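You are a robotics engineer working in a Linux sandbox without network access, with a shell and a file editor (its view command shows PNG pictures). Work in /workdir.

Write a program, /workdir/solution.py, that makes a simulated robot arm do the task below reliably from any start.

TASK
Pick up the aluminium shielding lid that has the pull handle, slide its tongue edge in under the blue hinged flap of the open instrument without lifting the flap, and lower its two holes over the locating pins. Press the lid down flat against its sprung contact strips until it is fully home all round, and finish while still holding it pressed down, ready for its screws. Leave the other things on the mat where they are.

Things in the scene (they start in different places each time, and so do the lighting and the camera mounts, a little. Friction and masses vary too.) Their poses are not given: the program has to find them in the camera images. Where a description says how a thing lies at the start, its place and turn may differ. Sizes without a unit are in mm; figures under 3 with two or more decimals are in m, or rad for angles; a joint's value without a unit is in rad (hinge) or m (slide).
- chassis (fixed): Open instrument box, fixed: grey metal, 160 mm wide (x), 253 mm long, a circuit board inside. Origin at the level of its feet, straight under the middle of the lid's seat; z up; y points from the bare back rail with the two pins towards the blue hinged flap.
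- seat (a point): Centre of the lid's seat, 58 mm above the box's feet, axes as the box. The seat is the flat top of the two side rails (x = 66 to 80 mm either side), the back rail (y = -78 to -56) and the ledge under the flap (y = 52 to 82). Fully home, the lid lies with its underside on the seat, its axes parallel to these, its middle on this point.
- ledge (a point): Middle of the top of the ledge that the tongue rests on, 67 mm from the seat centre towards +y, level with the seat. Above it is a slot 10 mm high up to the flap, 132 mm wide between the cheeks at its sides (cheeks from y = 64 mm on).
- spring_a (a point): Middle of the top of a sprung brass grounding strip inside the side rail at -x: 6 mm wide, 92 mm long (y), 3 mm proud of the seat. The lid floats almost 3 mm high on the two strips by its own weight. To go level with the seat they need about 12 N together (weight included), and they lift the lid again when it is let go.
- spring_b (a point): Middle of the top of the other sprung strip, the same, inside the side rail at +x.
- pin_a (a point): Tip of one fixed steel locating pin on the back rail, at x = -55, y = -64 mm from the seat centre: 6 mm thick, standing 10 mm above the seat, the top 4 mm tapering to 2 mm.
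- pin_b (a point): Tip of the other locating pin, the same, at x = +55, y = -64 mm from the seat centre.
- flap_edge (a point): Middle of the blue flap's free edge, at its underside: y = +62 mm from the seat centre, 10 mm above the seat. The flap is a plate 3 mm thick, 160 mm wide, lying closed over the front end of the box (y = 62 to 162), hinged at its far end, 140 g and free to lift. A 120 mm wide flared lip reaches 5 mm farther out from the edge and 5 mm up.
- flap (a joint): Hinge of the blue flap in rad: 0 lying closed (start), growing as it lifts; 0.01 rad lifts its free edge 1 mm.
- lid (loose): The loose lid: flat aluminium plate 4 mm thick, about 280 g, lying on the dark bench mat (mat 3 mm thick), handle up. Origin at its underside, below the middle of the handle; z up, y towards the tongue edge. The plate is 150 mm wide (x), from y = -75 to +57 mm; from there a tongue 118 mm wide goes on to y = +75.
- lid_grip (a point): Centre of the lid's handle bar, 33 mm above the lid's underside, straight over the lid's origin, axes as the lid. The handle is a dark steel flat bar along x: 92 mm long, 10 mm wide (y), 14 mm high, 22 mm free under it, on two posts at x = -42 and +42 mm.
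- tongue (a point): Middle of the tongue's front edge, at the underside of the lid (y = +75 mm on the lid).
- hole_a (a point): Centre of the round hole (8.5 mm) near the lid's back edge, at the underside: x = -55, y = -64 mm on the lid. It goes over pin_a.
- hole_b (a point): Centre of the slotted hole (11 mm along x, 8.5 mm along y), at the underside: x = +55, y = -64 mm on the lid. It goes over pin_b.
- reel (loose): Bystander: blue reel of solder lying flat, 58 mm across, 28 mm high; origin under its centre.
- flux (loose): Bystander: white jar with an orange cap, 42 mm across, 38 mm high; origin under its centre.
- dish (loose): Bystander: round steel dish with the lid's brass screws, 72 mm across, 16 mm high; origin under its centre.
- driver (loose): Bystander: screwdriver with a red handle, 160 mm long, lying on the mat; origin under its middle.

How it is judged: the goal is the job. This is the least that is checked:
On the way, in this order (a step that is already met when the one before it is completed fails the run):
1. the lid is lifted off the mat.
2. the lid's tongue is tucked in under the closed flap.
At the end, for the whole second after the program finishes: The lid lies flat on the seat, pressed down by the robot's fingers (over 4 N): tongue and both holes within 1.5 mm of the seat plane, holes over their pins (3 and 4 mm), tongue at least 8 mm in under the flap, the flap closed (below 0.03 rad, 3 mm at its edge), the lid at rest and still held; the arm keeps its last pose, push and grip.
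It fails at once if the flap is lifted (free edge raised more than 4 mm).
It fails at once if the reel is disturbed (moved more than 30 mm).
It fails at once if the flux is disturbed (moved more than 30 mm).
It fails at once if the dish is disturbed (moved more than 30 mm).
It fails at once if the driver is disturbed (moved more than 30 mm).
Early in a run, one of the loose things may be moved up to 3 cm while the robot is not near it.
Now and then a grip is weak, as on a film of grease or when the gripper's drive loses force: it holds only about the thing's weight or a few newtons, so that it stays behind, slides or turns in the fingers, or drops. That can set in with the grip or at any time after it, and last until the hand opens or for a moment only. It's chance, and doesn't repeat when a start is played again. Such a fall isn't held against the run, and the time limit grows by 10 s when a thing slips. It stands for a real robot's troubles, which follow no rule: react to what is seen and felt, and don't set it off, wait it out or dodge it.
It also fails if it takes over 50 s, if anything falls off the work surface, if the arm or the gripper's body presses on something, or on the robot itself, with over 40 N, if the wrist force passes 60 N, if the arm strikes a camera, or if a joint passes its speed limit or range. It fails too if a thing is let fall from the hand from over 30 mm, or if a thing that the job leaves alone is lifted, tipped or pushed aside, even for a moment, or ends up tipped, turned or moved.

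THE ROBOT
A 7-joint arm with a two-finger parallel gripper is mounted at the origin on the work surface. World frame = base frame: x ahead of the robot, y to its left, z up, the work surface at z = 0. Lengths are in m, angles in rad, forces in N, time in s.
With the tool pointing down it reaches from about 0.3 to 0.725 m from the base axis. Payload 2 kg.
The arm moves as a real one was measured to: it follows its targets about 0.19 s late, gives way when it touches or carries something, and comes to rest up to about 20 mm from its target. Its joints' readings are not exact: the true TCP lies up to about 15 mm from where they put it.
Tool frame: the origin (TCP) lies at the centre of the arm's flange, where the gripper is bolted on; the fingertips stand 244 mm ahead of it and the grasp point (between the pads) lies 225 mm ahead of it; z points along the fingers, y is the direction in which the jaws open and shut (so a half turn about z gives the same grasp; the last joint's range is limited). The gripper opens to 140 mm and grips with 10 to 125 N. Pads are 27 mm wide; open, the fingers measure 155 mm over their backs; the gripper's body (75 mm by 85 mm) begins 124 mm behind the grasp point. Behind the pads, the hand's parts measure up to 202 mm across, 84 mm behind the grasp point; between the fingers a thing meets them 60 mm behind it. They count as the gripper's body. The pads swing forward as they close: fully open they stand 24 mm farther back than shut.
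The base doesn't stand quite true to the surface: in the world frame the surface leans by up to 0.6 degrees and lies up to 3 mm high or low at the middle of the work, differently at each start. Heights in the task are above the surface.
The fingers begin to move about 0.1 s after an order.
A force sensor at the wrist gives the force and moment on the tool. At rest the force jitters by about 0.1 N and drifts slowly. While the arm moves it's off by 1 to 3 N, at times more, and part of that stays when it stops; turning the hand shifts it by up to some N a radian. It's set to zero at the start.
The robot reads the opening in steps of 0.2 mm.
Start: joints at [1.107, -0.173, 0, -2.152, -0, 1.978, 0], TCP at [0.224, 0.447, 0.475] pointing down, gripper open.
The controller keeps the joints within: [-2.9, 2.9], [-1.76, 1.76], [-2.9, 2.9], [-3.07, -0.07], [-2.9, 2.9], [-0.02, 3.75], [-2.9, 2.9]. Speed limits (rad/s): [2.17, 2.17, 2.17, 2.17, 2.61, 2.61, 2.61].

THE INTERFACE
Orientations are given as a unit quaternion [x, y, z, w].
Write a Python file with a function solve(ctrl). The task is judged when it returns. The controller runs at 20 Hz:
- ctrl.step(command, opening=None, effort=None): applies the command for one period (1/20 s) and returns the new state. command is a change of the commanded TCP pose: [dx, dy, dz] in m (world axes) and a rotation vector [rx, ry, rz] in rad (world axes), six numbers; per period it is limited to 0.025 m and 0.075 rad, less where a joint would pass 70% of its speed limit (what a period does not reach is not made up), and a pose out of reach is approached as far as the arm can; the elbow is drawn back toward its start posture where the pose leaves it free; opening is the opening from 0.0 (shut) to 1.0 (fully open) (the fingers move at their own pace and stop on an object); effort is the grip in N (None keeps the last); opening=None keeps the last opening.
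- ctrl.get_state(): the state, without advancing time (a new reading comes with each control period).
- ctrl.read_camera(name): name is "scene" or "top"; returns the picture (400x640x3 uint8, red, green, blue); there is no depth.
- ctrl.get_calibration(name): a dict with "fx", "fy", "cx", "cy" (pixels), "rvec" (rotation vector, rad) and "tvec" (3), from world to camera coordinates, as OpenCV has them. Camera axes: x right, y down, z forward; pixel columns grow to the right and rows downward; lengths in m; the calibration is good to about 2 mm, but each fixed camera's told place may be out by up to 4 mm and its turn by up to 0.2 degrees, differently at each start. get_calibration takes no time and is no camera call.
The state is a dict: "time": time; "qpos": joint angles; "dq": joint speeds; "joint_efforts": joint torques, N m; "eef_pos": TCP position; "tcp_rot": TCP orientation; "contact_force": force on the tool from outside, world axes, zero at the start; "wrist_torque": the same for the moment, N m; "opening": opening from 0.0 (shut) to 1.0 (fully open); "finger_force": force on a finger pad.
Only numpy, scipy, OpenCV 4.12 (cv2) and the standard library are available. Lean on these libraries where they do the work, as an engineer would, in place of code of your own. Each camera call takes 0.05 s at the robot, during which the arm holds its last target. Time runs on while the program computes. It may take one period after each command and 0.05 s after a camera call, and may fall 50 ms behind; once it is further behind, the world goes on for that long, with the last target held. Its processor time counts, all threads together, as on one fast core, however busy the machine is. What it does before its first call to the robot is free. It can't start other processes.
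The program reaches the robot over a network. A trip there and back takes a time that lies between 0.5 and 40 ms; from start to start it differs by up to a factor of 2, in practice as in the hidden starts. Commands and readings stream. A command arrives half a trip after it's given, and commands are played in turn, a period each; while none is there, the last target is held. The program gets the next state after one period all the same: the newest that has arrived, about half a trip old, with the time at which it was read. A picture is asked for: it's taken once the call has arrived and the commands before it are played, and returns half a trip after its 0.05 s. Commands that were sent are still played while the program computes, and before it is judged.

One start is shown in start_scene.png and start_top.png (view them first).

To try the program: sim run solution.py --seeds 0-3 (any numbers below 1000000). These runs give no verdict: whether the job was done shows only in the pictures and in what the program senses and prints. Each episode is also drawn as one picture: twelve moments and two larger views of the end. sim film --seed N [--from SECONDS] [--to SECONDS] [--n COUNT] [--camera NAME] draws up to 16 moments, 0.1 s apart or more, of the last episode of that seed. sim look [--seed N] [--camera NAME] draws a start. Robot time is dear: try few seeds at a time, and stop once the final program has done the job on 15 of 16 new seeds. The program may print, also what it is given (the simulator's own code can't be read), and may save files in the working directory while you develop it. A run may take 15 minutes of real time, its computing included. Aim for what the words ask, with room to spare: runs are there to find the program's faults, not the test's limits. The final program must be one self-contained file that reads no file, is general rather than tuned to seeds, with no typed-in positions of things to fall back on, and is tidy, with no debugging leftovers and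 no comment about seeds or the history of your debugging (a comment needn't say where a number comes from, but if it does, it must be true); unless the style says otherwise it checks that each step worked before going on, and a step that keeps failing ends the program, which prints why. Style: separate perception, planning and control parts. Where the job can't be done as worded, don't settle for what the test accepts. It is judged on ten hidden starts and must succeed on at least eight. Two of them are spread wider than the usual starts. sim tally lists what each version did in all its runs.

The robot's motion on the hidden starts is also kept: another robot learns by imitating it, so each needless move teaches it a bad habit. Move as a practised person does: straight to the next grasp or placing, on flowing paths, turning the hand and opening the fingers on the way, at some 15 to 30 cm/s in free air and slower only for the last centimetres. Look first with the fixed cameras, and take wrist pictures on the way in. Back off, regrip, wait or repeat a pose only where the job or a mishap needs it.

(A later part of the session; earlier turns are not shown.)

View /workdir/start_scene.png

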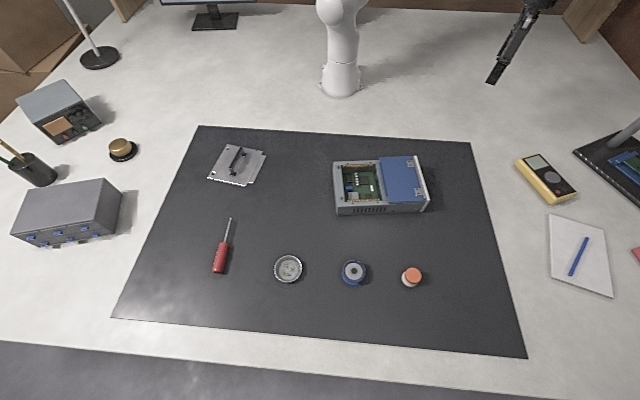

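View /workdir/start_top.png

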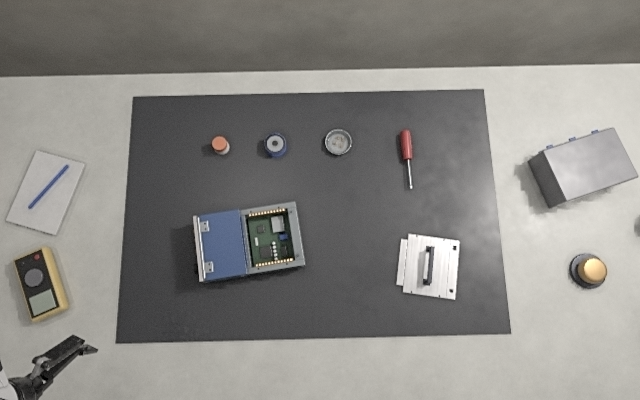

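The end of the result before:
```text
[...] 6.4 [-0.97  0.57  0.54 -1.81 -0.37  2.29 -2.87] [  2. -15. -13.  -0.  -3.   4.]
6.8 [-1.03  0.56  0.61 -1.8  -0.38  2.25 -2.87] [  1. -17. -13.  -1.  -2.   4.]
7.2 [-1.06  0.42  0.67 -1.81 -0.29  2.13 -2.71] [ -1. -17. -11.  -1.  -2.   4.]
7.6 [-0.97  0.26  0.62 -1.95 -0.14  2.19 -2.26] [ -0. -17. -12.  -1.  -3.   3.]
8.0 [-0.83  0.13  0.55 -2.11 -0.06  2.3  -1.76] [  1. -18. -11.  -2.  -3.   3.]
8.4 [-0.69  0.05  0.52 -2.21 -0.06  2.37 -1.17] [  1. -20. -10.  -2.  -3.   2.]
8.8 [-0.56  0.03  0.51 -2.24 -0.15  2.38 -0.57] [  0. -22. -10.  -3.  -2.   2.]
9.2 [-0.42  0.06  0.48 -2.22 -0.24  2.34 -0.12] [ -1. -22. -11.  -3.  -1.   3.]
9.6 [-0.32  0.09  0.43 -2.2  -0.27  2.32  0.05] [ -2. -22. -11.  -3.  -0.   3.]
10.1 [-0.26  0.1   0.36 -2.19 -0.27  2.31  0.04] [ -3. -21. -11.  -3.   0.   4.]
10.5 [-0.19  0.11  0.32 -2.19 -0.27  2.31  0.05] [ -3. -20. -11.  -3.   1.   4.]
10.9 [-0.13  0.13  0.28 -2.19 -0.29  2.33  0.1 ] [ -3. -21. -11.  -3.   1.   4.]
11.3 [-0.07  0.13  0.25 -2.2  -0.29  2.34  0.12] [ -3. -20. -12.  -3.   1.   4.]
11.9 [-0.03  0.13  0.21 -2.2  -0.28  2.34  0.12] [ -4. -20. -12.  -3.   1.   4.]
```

```bash
cd /workdir; sed -n '/^class Eyes/,$p' solution.py
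```

```text
class Eyes:
    """Both cameras, brought to agree on the box so that the lid is measured against it."""

    def __init__(self, ctrl, arm):
        self.ctrl, self.arm = ctrl, arm
        self.cameras = {name: Camera(name, ctrl.get_calibration(name)) for name in ("top", "scene")}
        self.seat = None
        self.empty_box = {}  # each camera's first view

    def look(self, names=("top", "scene")):
        pictures = [self.ctrl.read_camera(name) for name in names]
        self.arm.refresh()
        spheres = arm_spheres(self.arm.frames)
        return [View(self.cameras[name], rgb, spheres, self.seat) for name, rgb in zip(names, pictures)]

    def find_seat(self, views):
        for view in views:
            rough, match = best_fit(BOX, seat_candidates(view), [view], (0.01, 0.01, 0), LEVEL)
            if match > GOOD_MATCH - 0.1:
                break
        else:
            raise GiveUp("the instrument box is not to be seen")
        fits = [best_fit(BOX, [rough], [view], (0.022, 0.014, 0), LEVEL) for view in views]
        if min(match for _, match in fits) < FAIR_MATCH / 2:
            raise GiveUp("the two cameras do not agree on the instrument box")
        by_top, by_scene = (T for T, _ in fits)
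        self.seat = nudge(by_top, 0.35 * difference(by_scene, by_top))
        for view, seen in zip(views, (by_top, by_scene)):
            view.camera.from_world = view.camera.from_world @ seen @ inv(self.seat)
            self.empty_box[view.camera.name] = view
        return self.seat

    def find_lid(self, views):
        """The lid lying anywhere on the mat."""
        for view in views:
            guesses = [T for _, T in lid_candidates(view, MAT, WORKSPACE)]
            lid, match = best_fit(LID, guesses, [view], (0.006, 0.006, 0), LEVEL)
            if match > GOOD_MATCH - 0.1:
                return lid
        raise GiveUp("the lid is not to be seen")

    def recheck_lid(self, lid):
        """Where the lid on the mat is now, by the one camera that sees past the coming hand."""
        views = self.look(["scene"])
        guesses = [lid @ pose(rotvec=(0, 0, turn)) for turn in (0, -0.15, 0.15)]
        seen, match = best_fit(LID, guesses[:1], views, (0.036, 0.036, 0), LEVEL)
        if match < GOOD_MATCH - 0.1:
            seen, match = best_fit(LID, guesses, views, (0.036, 0.036, 0), LEVEL)
        return seen if match > FAIR_MATCH else lid

    def _is_empty_box(self, lid, views):
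        """Whether a supposed lid is only the box's rim, which has much the same outline."""
        if np.linalg.norm(lid[:2, 3] - self.seat[:2, 3]) > 0.12:
            return False
        axis = np.linspace(-55, 55, 13) * MM
        points = apply(lid, grid(axis, axis, [4 * MM]))
        for view in views:
            pixels = view.camera.project(points[view.sees(points)])[None]
            if pixels.shape[1] > 50:
                now, before = (sample(v.grey, pixels)[0] for v in (view, self.empty_box[view.camera.name]))
                if np.corrcoef(now, before)[0, 1] > 0.6:
                    return True
        return False

    def _likeliest(self, view, planes, window, count):
        found = sorted((c for plane in planes for c in lid_candidates(view, plane, window)), key=lambda c: -c[0])
        return [T for _, T in found if not self._is_empty_box(T, [view])][:count]

    def _best_lid(self, fits, views, least_match):
        fits = [fit for fit in fits if fit[1] > least_match and not self._is_empty_box(fit[0], views)]
        return max(fits, key=lambda fit: fit[1], default=(None, 0.0))[0]

    def find_level_lid(self):
        """A lid that lies level on the mat or on the box, or None. The arm may stand over it."""
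        views = self.look()
        places = (MAT, WORKSPACE, LEVEL), (self.seat @ ON_PIN_TIPS, BY_THE_BOX, ON_BOX)
        fits = [best_fit(LID, [T], views, (0.01, 0.01, 0), spread, reaches=(3, 2.5, 1.5, 1.5))
                for plane, window, spread in places for T in self._likeliest(views[1], [plane], window, 3)]
        return self._best_lid(fits, views, GOOD_MATCH)

    def find_leaning_lid(self):
        """A lid that lies or leans anyhow, or None. Both cameras need a clear view."""
        views = self.look()
        planes = [self.seat @ ON_PIN_TIPS] + leaning_planes(self.seat)
        guesses = [T for view in views
                   for T in self._likeliest(view, [MAT], WORKSPACE, 2) + self._likeliest(view, planes, BY_THE_BOX, 5)]
        fits = [best_fit(LID, [T], views, (0.02, 0.02, 0.024), ANYHOW, reaches=(4, 4, 3, 2.5, 1.5, 1.5)) for T in guesses]
        return self._best_lid(fits, views, GOOD_MATCH - 0.1)

    def measure_held_lid(self, in_hand, span):
        """The lid's pose in the world, looked for near where the hand should have it, or None."""
        views = self.look()
        lid, match = best_fit(LID, [self.arm.hand @ in_hand], views, span, HELD)
        return lid if match > FAIR_MATCH else None


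# ---------------------------------------------------------------- planning

CRUISE, FEELING_SPEED, TURN_RATE = 0.28, 0.023, 1.15
EASY_WRIST = 2.65  # turned farther than this, the wrist needs the elbow to swing out and help
TILT = -0.15  # tongue down, so that the back of the lid clears the pins
HOME = 75 * MM
HOVER = np.array([0, 36 * MM, 21 * MM, 0, TILT, 0])
# Where to aim the holes at each try at the pins, in case the cameras are a little out.
AIMS = np.array([(0, 0), (0, 0), (2.5, 0), (-2.5, 0), (0, 2.5), (0, -2.5)]) * MM


class Path:
    """A timed spline over pose coordinates, from rest to rest, smoothed so as not to set the arm swinging.

    The last `feel` metres are taken slowly, for a contact that may come early.
    The turn rate may be given for each control point.
    """

    def __init__(self, control_points, speed=CRUISE, acceleration=0.5, turn_rate=TURN_RATE, smoothing=0.4, feel=0.0):
        degree = min(3, len(control_points) - 1)
        knots = np.r_[[0] * degree, np.linspace(0, 1, len(control_points) - degree + 1), [1] * degree]
        table = np.column_stack([control_points, np.broadcast_to(turn_rate, len(control_points))])
        table = BSpline(knots, table, degree)(np.linspace(0, 1, 400))
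        coords, turn_rate = table[:, :6], table[1:, 6]
        steps = np.diff(coords, axis=0)
        shift, turn = np.linalg.norm(steps[:, :3], axis=1), np.linalg.norm(steps[:, 3:], axis=1)
        length = np.maximum(shift, turn * speed / turn_rate) + 1e-9
        done = np.cumsum(length) - length / 2
        braking = acceleration * np.maximum(length.sum() - done - feel, 0) + (FEELING_SPEED ** 2 if feel else 0)
        pace = np.minimum(speed, np.sqrt(np.minimum(2 * acceleration * done, braking)))
        times = smoothing / 2 + np.r_[0, np.cumsum(length / pace)]
        self.duration = times[-1] + smoothing / 2
        self.times = np.arange(0, self.duration + 0.01, 0.01)
        timed = np.column_stack([np.interp(self.times, times, column) for column in coords.T])
        self.coords = uniform_filter1d(timed, round(smoothing / 0.02) * 2 + 1, axis=0, mode="nearest")

    def at(self, t):
        return from_coords([np.interp(t, self.times, column) for column in self.coords.T])


def bearing(T):
    return np.arctan2(T[1, 3], T[0, 3])


def wrist_angle(hand):
    """The last joint's angle for a nearly upright hand, with the elbow up."""
    return wrap(bearing(hand) - yaw_of(hand))


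def wrist_excess(hand):
    angle = wrist_angle(hand)
    return angle - np.clip(angle, -EASY_WRIST, EASY_WRIST)


def hand_turn(hand, wrist_now, goal):
    """How far the hand yaws on its way to goal, going the way round that the wrist allows."""
    return bearing(goal) - bearing(hand) - (wrist_angle(goal) - wrist_now)


def choose_grip(hand, wrist_now, lid, seat):
    """Of the two ways round to hold the handle, the one with the least turning and an easy wrist at the seat."""
    def cost(turn):
        at_lid, at_seat = lid @ turn, seat @ turn
        turning = 0.5 * abs(hand_turn(hand, wrist_now, at_lid)) + abs(hand_turn(at_lid, wrist_angle(at_lid), at_seat))
        return turning + 5 * abs(wrist_excess(at_lid)) + 100 * (abs(wrist_angle(at_seat)) > EASY_WRIST - 0.15)
    return min((pose(), pose(rotvec=(0, 0, np.pi))), key=cost)


def start_coords(anchor, tool, hand, wrist_now):
    """The tool's coordinates in the anchor's frame, its yaw unwound so that going to zero suits the wrist."""
    start = to_coords(inv(anchor) @ hand @ tool)
    turn = hand_turn(hand, wrist_now, anchor @ inv(tool))
    start[3] = wrap(start[3] + turn) - turn
    return start


def raised(coords, z):
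    return np.r_[coords[:2], z, coords[3:]]


def astride_handle(coords):
    """Whether open fingers at these grip coordinates can go straight down either side of the handle."""
    return np.all(abs(coords[[0, 1, 3, 4, 5]]) < [0.015, 0.01, 0.2, 0.2, 0.2])


def reach_path(start, depth, late_turn):
    """From anywhere down to the handle, arriving along the fingers; coordinates are the grip's.

    The last late_turn radians of yaw are left for the way down and taken slowly, for the elbow to follow.
    """
    end = raised(np.zeros(6), min(start[2], 0) - depth)
    if astride_handle(start):
        return Path([start, raised(end, 0.6 * start[2]), raised(end, 0.3 * start[2]), end], feel=2 * depth)
    height = np.clip(max(0.06 + 0.5 * np.linalg.norm(start[:2]), 0.8 * start[2]), 0.07, 0.18)
    way_down = [np.array([0, 0, up * height, turn * late_turn, 0, 0]) for up, turn in ((1, 1), (0.55, 0.7), (0.25, 0))]
    way_in = [start, raised((start + way_down[0]) / 2, max(height, (start[2] + height) / 2))]
    if start[2] < 0.06:
        way_in[1:1] = [raised(start, 0.07)] * 2
    turn_rates = [TURN_RATE] * (len(way_in) + 1) + [0.25 if abs(late_turn) > 0.1 else TURN_RATE] * 3
    return Path(way_in + way_down + [end], turn_rate=turn_rates, feel=2 * depth)


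def carry_path(start):
    """The lid's middle from where it lies, up over the pins, to the hover; coordinates are the seat's."""
    end = to_coords(from_coords(HOVER) @ inv(TONGUE))
    height = max(0.055, start[2] + 0.03) + 0.06 * np.linalg.norm(start[4:])
    points = [start, raised(start, (start[2] + height) / 2)]
    beside_box = start[2] < 0 and np.linalg.norm(start[:2]) < 0.23
    shares = (0, 0, 0.35, 0.9) if beside_box else (0, 0.35, 0.9)
    points += [raised(start + share * (end - start), height) for share in shares]
    points[-1][3:] = end[3:]
    return Path(points + [end])


def tongue_at(x, y, z, pitch=TILT):
    return np.array([x, y, z, 0, pitch, 0])


def tuck_path(start):
    """The tongue down onto the ledge, short of the lip, and on in under the flap."""
    points = [tongue_at(0, y * MM, z * MM) for y, z in ((44, 12), (52, 5), (59, 2), (67, 1))]
    return Path([start, *points, tongue_at(0, HOME + MM, MM)], speed=0.05, acceleration=0.2, smoothing=0.3)


def raise_back_path(start):
    """The lid's back up off the pins, then the tongue square in its slot, by way of its mouth if far out."""
    tilted = np.r_[start[:4], TILT, 0]
    points = [start, tilted, tilted]
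    if abs(start[0]) > 7 * MM or abs(start[3]) > 0.07:
        points += [tongue_at(0, 57 * MM, start[2])] * 2
    return Path(points + [tongue_at(0, HOME, start[2])], speed=0.04, acceleration=0.2, turn_rate=0.2, smoothing=0.3)


def lower_path(start, aim):
    """The lid swung down about its tongue, with its holes lined up before they reach the pins."""
    points = [tongue_at(aim[0], HOME + aim[1], start[2], share * TILT) for share in (0.9, 0.75, 0.5, 0)]
    return Path([start, *points], speed=0.03, acceleration=0.15, turn_rate=0.13, smoothing=0.3)


def straight_path(start, shift, **options):
    return Path([start, start + np.r_[shift, 0, 0, 0]], **options)


# ---------------------------------------------------------------- control

# The arm's response, fitted to its recorded motion: it is a set of soft, damped springs with dry friction.
DELAY = 0.12
JOINT_STIFFNESS = np.array([36, 27, 45, 22, 31, 22, 9.0])
JOINT_DAMPING = np.array([5.9, 6.3, 5.4, 4.7, 2.3, 2.0, 0.8])
JOINT_FRICTION = np.array([0.8, 1.1, 0.8, 0.95, 0.85, 0.75, 0.55])
TCP_STIFFNESS = np.repeat([360, 16.0], 3)
TCP_DAMPING = np.repeat([35, 2.2], 3)
HAND_MASS = np.repeat([6.0, 0.02], 3)

CLOSING_RATE = 4.0
TRIM_RATE = 1.5
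SLIP_SPEED = 0.012
FORCE_RATE = 2.0 * MM
PUSH_RAMP = 35.0
SLIDING_FRICTION = 0.2
BLEND_TIME = 0.5
GRIP_FORCE = 100


class Arm:
    """Servos the hand frame; left to itself the arm lags, sags and sticks by many millimetres."""

    def __init__(self, ctrl):
        self.ctrl = ctrl
        self.opening = None
        self.payload = 0.0
        self.free_axes = []  # axes along which errors are left alone, so that contact can guide the hand
        self.push = None  # when set, the height yields to this downward force
        self.pushing = self.standing_trim = 0.0
        self.velocity = np.zeros(6)
        self.anchor, self.anchor_lag, self.anchor_time = None, np.zeros(6), 0.0
        self.refresh()
        self.command = self.target = self.hand
        self.trim = np.zeros(6)
        self.zero = np.zeros(6)
        self.recent = [self.wrench]

    def refresh(self, state=None):
        self.state = state = state or self.ctrl.get_state()
        self.time = state["time"]
        self.frames = link_frames(state["qpos"] + JOINT_BIAS)
        self.hand = self.frames[-1] @ HAND_IN_TCP
        force = np.array(state["contact_force"])
        moment = state["wrist_torque"] + np.cross(self.frames[-1][:3, 3] - self.hand[:3, 3], force)
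        self.wrench = np.r_[force, moment]

    def tare(self):
        self.zero = np.mean(self.recent[-3:], 0)

    @property
    def load(self):
        """Force and moment (about the grasp point) from outside since the last tare."""
        return np.mean(self.recent[-2:], 0) - self.zero

    @property
    def gap(self):
        return self.state["opening"] * 0.140

    @property
    def wrist(self):
        return self.state["qpos"][6]

    @property
    def error(self):
        return difference(self.target, self.hand)

    def _lead(self, velocity, acceleration, creep, force):
        """How far the command must stand from the hand to move it so and to exert force."""
        at_hand, at_tcp = (jacobian(self.frames, T[:3, 3]) for T in (self.hand, self.frames[-1]))
        to_joints = np.linalg.pinv(at_hand)
        stiffness = at_tcp.T * TCP_STIFFNESS @ at_tcp + np.diag(JOINT_STIFFNESS)
        damping = at_tcp.T * TCP_DAMPING @ at_tcp + np.diag(JOINT_DAMPING)
        torque = damping @ to_joints @ velocity + at_hand.T @ force
        torque += at_tcp.T @ (HAND_MASS * (at_tcp @ to_joints @ acceleration))
        torque += 0.85 * JOINT_FRICTION * np.tanh(to_joints @ (velocity + creep) / SLIP_SPEED)
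        return at_hand @ np.linalg.solve(stiffness, torque)

    def lean(self, force):
        """From now on keep this downward force instead of a height."""
        if self.push is None:
            self.standing_trim, self.pushing = self.trim[2], 0.0
< truncated lines 323-334 >
...get, ahead, window = motion(0), motion(DELAY), 0.1
        into, onward = difference(ahead, motion(DELAY - window)), difference(motion(DELAY + window), ahead)
        self.velocity = (into + onward) / (2 * window)
        error = self.error
        error[self.free_axes] = 0
        rate = TRIM_RATE * error
        force = np.array([0, 0, self.payload, 0, 0, 0])
        if self.push is not None:
            felt_by_now = self.pushing - np.clip(self.push - self.pushing, 0, PUSH_RAMP * DELAY)
            error[2] = rate[2] = FORCE_RATE * np.clip(self.load[2] - felt_by_now, -8, 8)
            self.pushing += np.clip(self.push - self.pushing, -PUSH_RAMP * PERIOD, PUSH_RAMP * PERIOD)
            force[2] -= self.pushing
            force[:2] += SLIDING_FRICTION * self.pushing * np.tanh(error[:2] / (2 * MM))
        self.trim += rate * PERIOD
        lead = self._lead(self.velocity, (onward - into) / window ** 2, CLOSING_RATE * error, force)
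        to_tcp = inv(HAND_IN_TCP)
        step = difference(nudge(ahead, lead + self.trim) @ to_tcp, self.command @ to_tcp)
        step[:3] /= max(1, np.linalg.norm(step[:3]) / 0.024)
        step[3:] /= max(1, np.linalg.norm(step[3:]) / 0.072)
        self.command = nudge(self.command @ to_tcp, step) @ HAND_IN_TCP
        self.refresh(self.ctrl.step(step, opening=self.opening, effort=GRIP_FORCE))
        self.recent = self.recent[-2:] + [self.wrench]
        self.target = motion(PERIOD)

    def follow(self, path, anchor, tool):
        """Move tool (a pose in the hand) along a path in the anchor's frame, yielding after each period."""
        self.anchor, self.anchor_lag = anchor, np.zeros(6)
        t, to_hand = -DELAY, inv(tool)
        while t < path.duration - PERIOD:
            before = self.time
            self.servo(lambda dt: self._anchor_at(before + dt) @ path.at(t + dt) @ to_hand)
            yield
            t += np.clip(self.time - before, PERIOD / 2, 2.5 * PERIOD)

    def move_anchor(self, anchor):
        """Bend the path being followed smoothly over to a new anchor."""
        self.anchor_lag = difference(self._anchor_at(self.time + DELAY), anchor)
        self.anchor, self.anchor_time = anchor, self.time + DELAY

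    def _anchor_at(self, time):
        u = np.clip((time - self.anchor_time) / BLEND_TIME, 0, 1)
        return nudge(self.anchor, self.anchor_lag * (1 + np.cos(np.pi * u)) / 2)

    def halt(self):
        """Brake smoothly from whatever motion is under way."""
        start, velocity, braking = self.target, self.velocity, 0.15
        for t in np.arange(0, 3 * braking, PERIOD):
            if np.linalg.norm(self.velocity[:3]) < FEELING_SPEED:
                break
            self.servo(lambda dt: nudge(start, velocity * braking * (1 - np.exp(-(t + dt) / braking))))

    def hold(self, timeout, until=lambda: False):
        """Stay at the target until a condition is met; tells whether it was."""
        end = self.time + timeout
        while not until():
            if self.time >= end:
                return False
            self.servo()
        return True

    def settle(self, tolerance, timeout):
        weights = [1, 1, self.push is None, 0.07, 0.07, 0.07]
        self.hold(timeout, lambda: np.linalg.norm(self.error * weights) < tolerance)


# ---------------------------------------------------------------- the job

WIDE, NARROW, SHUT = 0.55, 0.36, 0.0
TOUCH, SLIDE, SWING, PRESS = 3.0, 3.5, 8.0, 28.0  # downward forces
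BUMP = 12.0
GRASPS = 5


class Job:
    def __init__(self, ctrl):
        self.arm = Arm(ctrl)
        self.eyes = Eyes(ctrl, self.arm)
        self.seat = self.in_hand = None
        self.ledge_height = 0.0  # the height at which the cameras put the tongue when it rests on the ledge

    # What the joints, the fingers and the last look say about the held lid.

    def lid(self):
        """The lid's pose in the seat's frame."""
        return inv(self.seat) @ self.arm.hand @ self.in_hand

    def tongue(self):
        return to_coords(self.lid() @ TONGUE)

    def tongue_target(self):
        return to_coords(inv(self.seat) @ self.arm.target @ self.in_hand @ TONGUE)

    def on_pins(self, height=7.5 * MM):
        """Whether both holes are over their pins and down to this height; the pins' tips are at 10 mm."""
        holes = apply(self.lid(), HOLES) - HOLES
        return np.all(holes[:, 2] - self.ledge_height < height) and np.all(abs(holes[:, :2]) < 8 * MM)

    def slant(self):
        return abs(self.tongue()[4:]).max()

    def pressure_moment(self):
        """The moment of the contacts about the middle of the lid."""
        load, hand = self.arm.load, self.arm.hand
        return load[3:] + np.cross(hand[:3, 3] - (hand @ self.in_hand)[:3, 3], load[:3])

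    def bears_evenly(self, least_force, off_centre):
        force = self.arm.load[2]
        return force > least_force and abs(self.pressure_moment()[:2]).max() < off_centre * force

    def weak_grip(self):
        return self.arm.state["finger_force"] < GRIP_FORCE / 2

    def empty_handed(self):
        return self.arm.gap < 3 * MM

    def check_held(self):
        if self.empty_handed():
            raise Mishap("the lid slipped out of the fingers")

    def measure(self, span=(0.006, 0.006, 0.004)):
        """Update how the lid sits in the hand; tells whether it was seen."""
        lid = self.eyes.measure_held_lid(self.in_hand, span)
        if lid is not None:
            self.in_hand = inv(self.arm.hand) @ lid
        return lid is not None

    # The steps.

    def pick(self, lid, may_move):
        """Come down astride the handle until the fingertips touch the plate, and close."""
        arm = self.arm
        turn = choose_grip(arm.target, arm.wrist, lid, self.seat)
        self.in_hand = inv(GRIP @ turn)
        # A steeply leaning lid would slide away if touched.
        leaning = lid[2, 2] < 0.97
        grip = GRIP @ pose((0, 0, 7 * MM if leaning else 0))
        start = start_coords(lid @ grip, turn, arm.target, arm.wrist)
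        path = reach_path(start, 0 if leaning else 10 * MM, wrist_excess(lid @ turn))
        look_at = 0.13 if may_move else 0.0
        arm.opening = NARROW if astride_handle(start) else WIDE
        tared = False
        for _ in arm.follow(path, lid @ grip, turn):
            offset = apply(inv(lid @ GRIP), arm.hand[:3, 3])
            distance = np.linalg.norm(offset)
            if distance < look_at:
                seen, look_at = self.eyes.recheck_lid(lid), 0.0
                if np.linalg.norm(difference(seen, lid) * [1, 1, 1, 0, 0, 0.1]) > 5 * MM:
                    lid, look_at = seen, 0.6 * distance  # it may be moving still
                    arm.move_anchor(lid @ grip)
            if not tared and distance < 0.06:
                arm.tare()
                tared = True
            if offset[2] < 0.03:
                arm.opening = NARROW
            if tared and offset[2] > 15 * MM and arm.load[2] > BUMP:
                raise Mishap("a finger came down on the handle")
            if tared and offset[2] < 15 * MM and arm.load[2] > TOUCH:
                break
        if not leaning:
            arm.target = pose((0, 0, -arm.error[2])) @ arm.target
            arm.lean(TOUCH)
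        arm.settle(4 * MM, 1.2)
        arm.free_axes = [0, 1, 3, 4, 5]
        arm.opening = SHUT
        arm.hold(0.9, lambda: arm.gap < 12 * MM and not self.weak_grip())
        arm.hold(0.1)
        arm.stand()
        if self.empty_handed() or arm.gap > 14 * MM or self.weak_grip():
            raise Mishap("the fingers got no firm hold of the handle")
        arm.payload = LID_WEIGHT
        arm.zero[2] -= LID_WEIGHT
        # The jaws have centred the handle and squared it; along the handle the lid is where it was seen.
        seen = inv(arm.hand) @ lid
        self.in_hand[0, 3] = seen[0, 3]
        if leaning:
            self.in_hand[2, 3] = seen[2, 3]

    def carry(self):
        """Lift the lid and bring it, tongue down, in front of the flap."""
        arm = self.arm
        start = start_coords(self.seat, self.in_hand, arm.target, arm.wrist)
        for _ in arm.follow(carry_path(start), self.seat, self.in_hand):
            self.check_held()
            # Half over the box there is nowhere to set the lid down, so a weak grip has to carry on.
            x, y = self.lid()[:2, 3]
            half_over_box = abs(x) < 0.19 and -0.19 < y < -0.045 and np.hypot(x - start[0], y - start[1]) > 0.012
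            if self.weak_grip() and not half_over_box:
                raise Mishap("the grip went weak")
            if np.linalg.norm(arm.load[:3]) > 1.5 * BUMP:
                raise Mishap("the lid caught on something")
        expected = self.in_hand
        if not self.measure((0.02, 0.016, 0.02)):
            raise Mishap("the lid is not where the hand should have it")
        if self.in_hand[2, 3] < expected[2, 3] - 16 * MM:
            raise Mishap("the lid has slid down to the fingertips")

    def tuck(self):
        """Land the tongue on the ledge and slide it in under the flap."""
        arm = self.arm
        arm.tare()
        for _ in arm.follow(tuck_path(self.tongue_target()), self.seat, self.in_hand @ TONGUE):
            if self.tongue()[1] > 55 * MM or arm.load[2] > TOUCH:
                arm.lean(SLIDE)
            self.check_sliding()
        self.check_tucked()

    def raise_back(self):
        """With the tongue already in, tilt the lid up for a new try at the pins."""
        if self.weak_grip():
            raise Mishap("the grip went weak")
        self.arm.free_axes = []
        self.arm.lean(SLIDE)
        for _ in self.arm.follow(raise_back_path(self.tongue_target()), self.seat, self.in_hand @ TONGUE):
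            self.check_sliding()
        self.check_tucked()

    def check_sliding(self):
        self.check_held()
        if np.linalg.norm(self.arm.load[:2]) > BUMP:
            raise Mishap("the lid caught on the way in")

    def check_tucked(self):
        self.arm.hold(0.5, lambda: self.arm.load[2] > SLIDE / 2)
        self.measure()
        x, y, z, _, pitch, _ = self.tongue()
        if abs(x) > 8 * MM or abs(y - HOME) > 9 * MM or z > 8 * MM or pitch > TILT * 0.6:
            raise Mishap("the tongue is not properly in under the flap")
        self.ledge_height = z

    def lower(self, aim):
        """Swing the back down over the pins; stop if it lands on them and levers the tongue up."""
        arm = self.arm
        for _ in arm.follow(lower_path(self.tongue_target(), aim), self.seat, self.in_hand @ TONGUE):
            self.check_held()
            tongue = self.tongue()
            if tongue[4] > -0.08:
                arm.lean(SWING)
            if tongue[4] > -0.055:
                arm.free_axes = [0, 1, 5]
            if tongue[2] - self.ledge_height > 5 * MM:
                arm.target = pose((0, 0, arm.error[2])) @ arm.hand
                break
            if tongue[4] > -0.01:
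                break
        return arm.hold(0.4, self.on_pins)

    def press(self):
        """Press the lid home, giving way to any moment so that it bears all round; tells whether it is home."""
        arm = self.arm
        arm.free_axes = list(range(6))
        arm.lean(PRESS)
        end, steady = arm.time + 3.0, 0
        while steady < 4 and arm.time < end:
            moment = self.pressure_moment() * [1, 1, 0]
            arm.target = nudge(arm.target, np.r_[0, 0, 0, 0.03 * PERIOD * moment])
            arm.servo()
            self.check_held()
            steady = steady + 1 if self.bears_evenly(PRESS - 3, 30 * MM) else 0
        # Touch and joints tell the height best; the look would show a lid that has turned in the fingers.
        home = self.bears_evenly(PRESS - 8, 40 * MM) and self.on_pins(4.5 * MM) and self.slant() < 0.03
        self.measure()
        if self.weak_grip():
            raise Mishap("the grip went weak")
        return home and self.slant() < 0.045

    def fit(self):
        """Take the held lid home from wherever it was picked up."""
        corners = np.c_[LID_OUTLINE * MM, np.zeros(len(LID_OUTLINE))]
        if not under_flap(np.eye(4), apply(self.lid(), corners)).any():
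            self.carry()
            self.tuck()
        else:
            self.measure()
            if self.on_pins() and self.press():
                return
            self.raise_back()
        for aim in AIMS:
            if self.lower(aim) and self.press():
                return
            print("The lid is not home; lifting its back for another try.")
            self.raise_back()
        raise GiveUp("the holes will not go down over the pins")

    # After a mishap.

    def set_down(self):
        """Lower a lid that is still in the fingers until it rests on something."""
        arm = self.arm
        x, y, z = self.lid()[:3, 3]
        floor = 0.0 if abs(x) < 0.08 and y > -0.08 else -58 * MM
        path = straight_path(to_coords(arm.target), (0, 0, min(floor - z, 0) - 12 * MM), speed=0.15, feel=0.03)
        for _ in arm.follow(path, np.eye(4), np.eye(4)):
            if self.empty_handed():
                arm.halt()
                return
            near_floor = self.lid()[2, 3] - floor < 30 * MM
            if arm.load[2] > (LID_WEIGHT + TOUCH if near_floor else BUMP):
                break
        arm.stand()

    def recover(self):
        """Let go of the lid safely and find it again."""
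        arm = self.arm
        resting = arm.push is not None and arm.load[2] > SLIDE / 2
        if arm.push is None and np.linalg.norm(arm.load[:3]) < BUMP:
            arm.halt()
        else:
            arm.stand()
        if arm.payload and not resting and not self.empty_handed():
            self.set_down()
        arm.payload = 0.0
        arm.opening = NARROW
        arm.hold(0.45)
        lid = self.eyes.find_level_lid()
        if lid is None:
            start = to_coords(arm.target)
            aside = np.r_[apply(pose(rotvec=(0, 0, -0.42)), start[:3])[:2], 0.22, start[3] - 0.42, 0, 0]
            for _ in arm.follow(Path([start, raised(start, 0.2), aside]), np.eye(4), np.eye(4)):
                pass
            lid = self.eyes.find_leaning_lid()
        if lid is None:
            raise GiveUp("the lid cannot be found lying handle up")
        return lid

    def run(self):
        views = self.eyes.look()
        self.seat = self.eyes.find_seat(views)
        lid = self.eyes.find_lid(views)
        for attempt in range(GRASPS):
            if attempt:
                lid = self.recover()
            try:
                self.pick(lid, may_move=attempt == 0)
                self.fit()
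                return
            except Mishap as mishap:
                print(f"Mishap at {self.arm.time:.1f} s: {mishap}.")
        raise GiveUp(f"{GRASPS} grasps in a row ended in a mishap")


def solve(ctrl):
    job = Job(ctrl)
    try:
        job.run()
        print(f"The lid is home, held down with {job.arm.load[2]:.0f} N.")
    except GiveUp as reason:
        print(f"Stopped: {reason}.")
```

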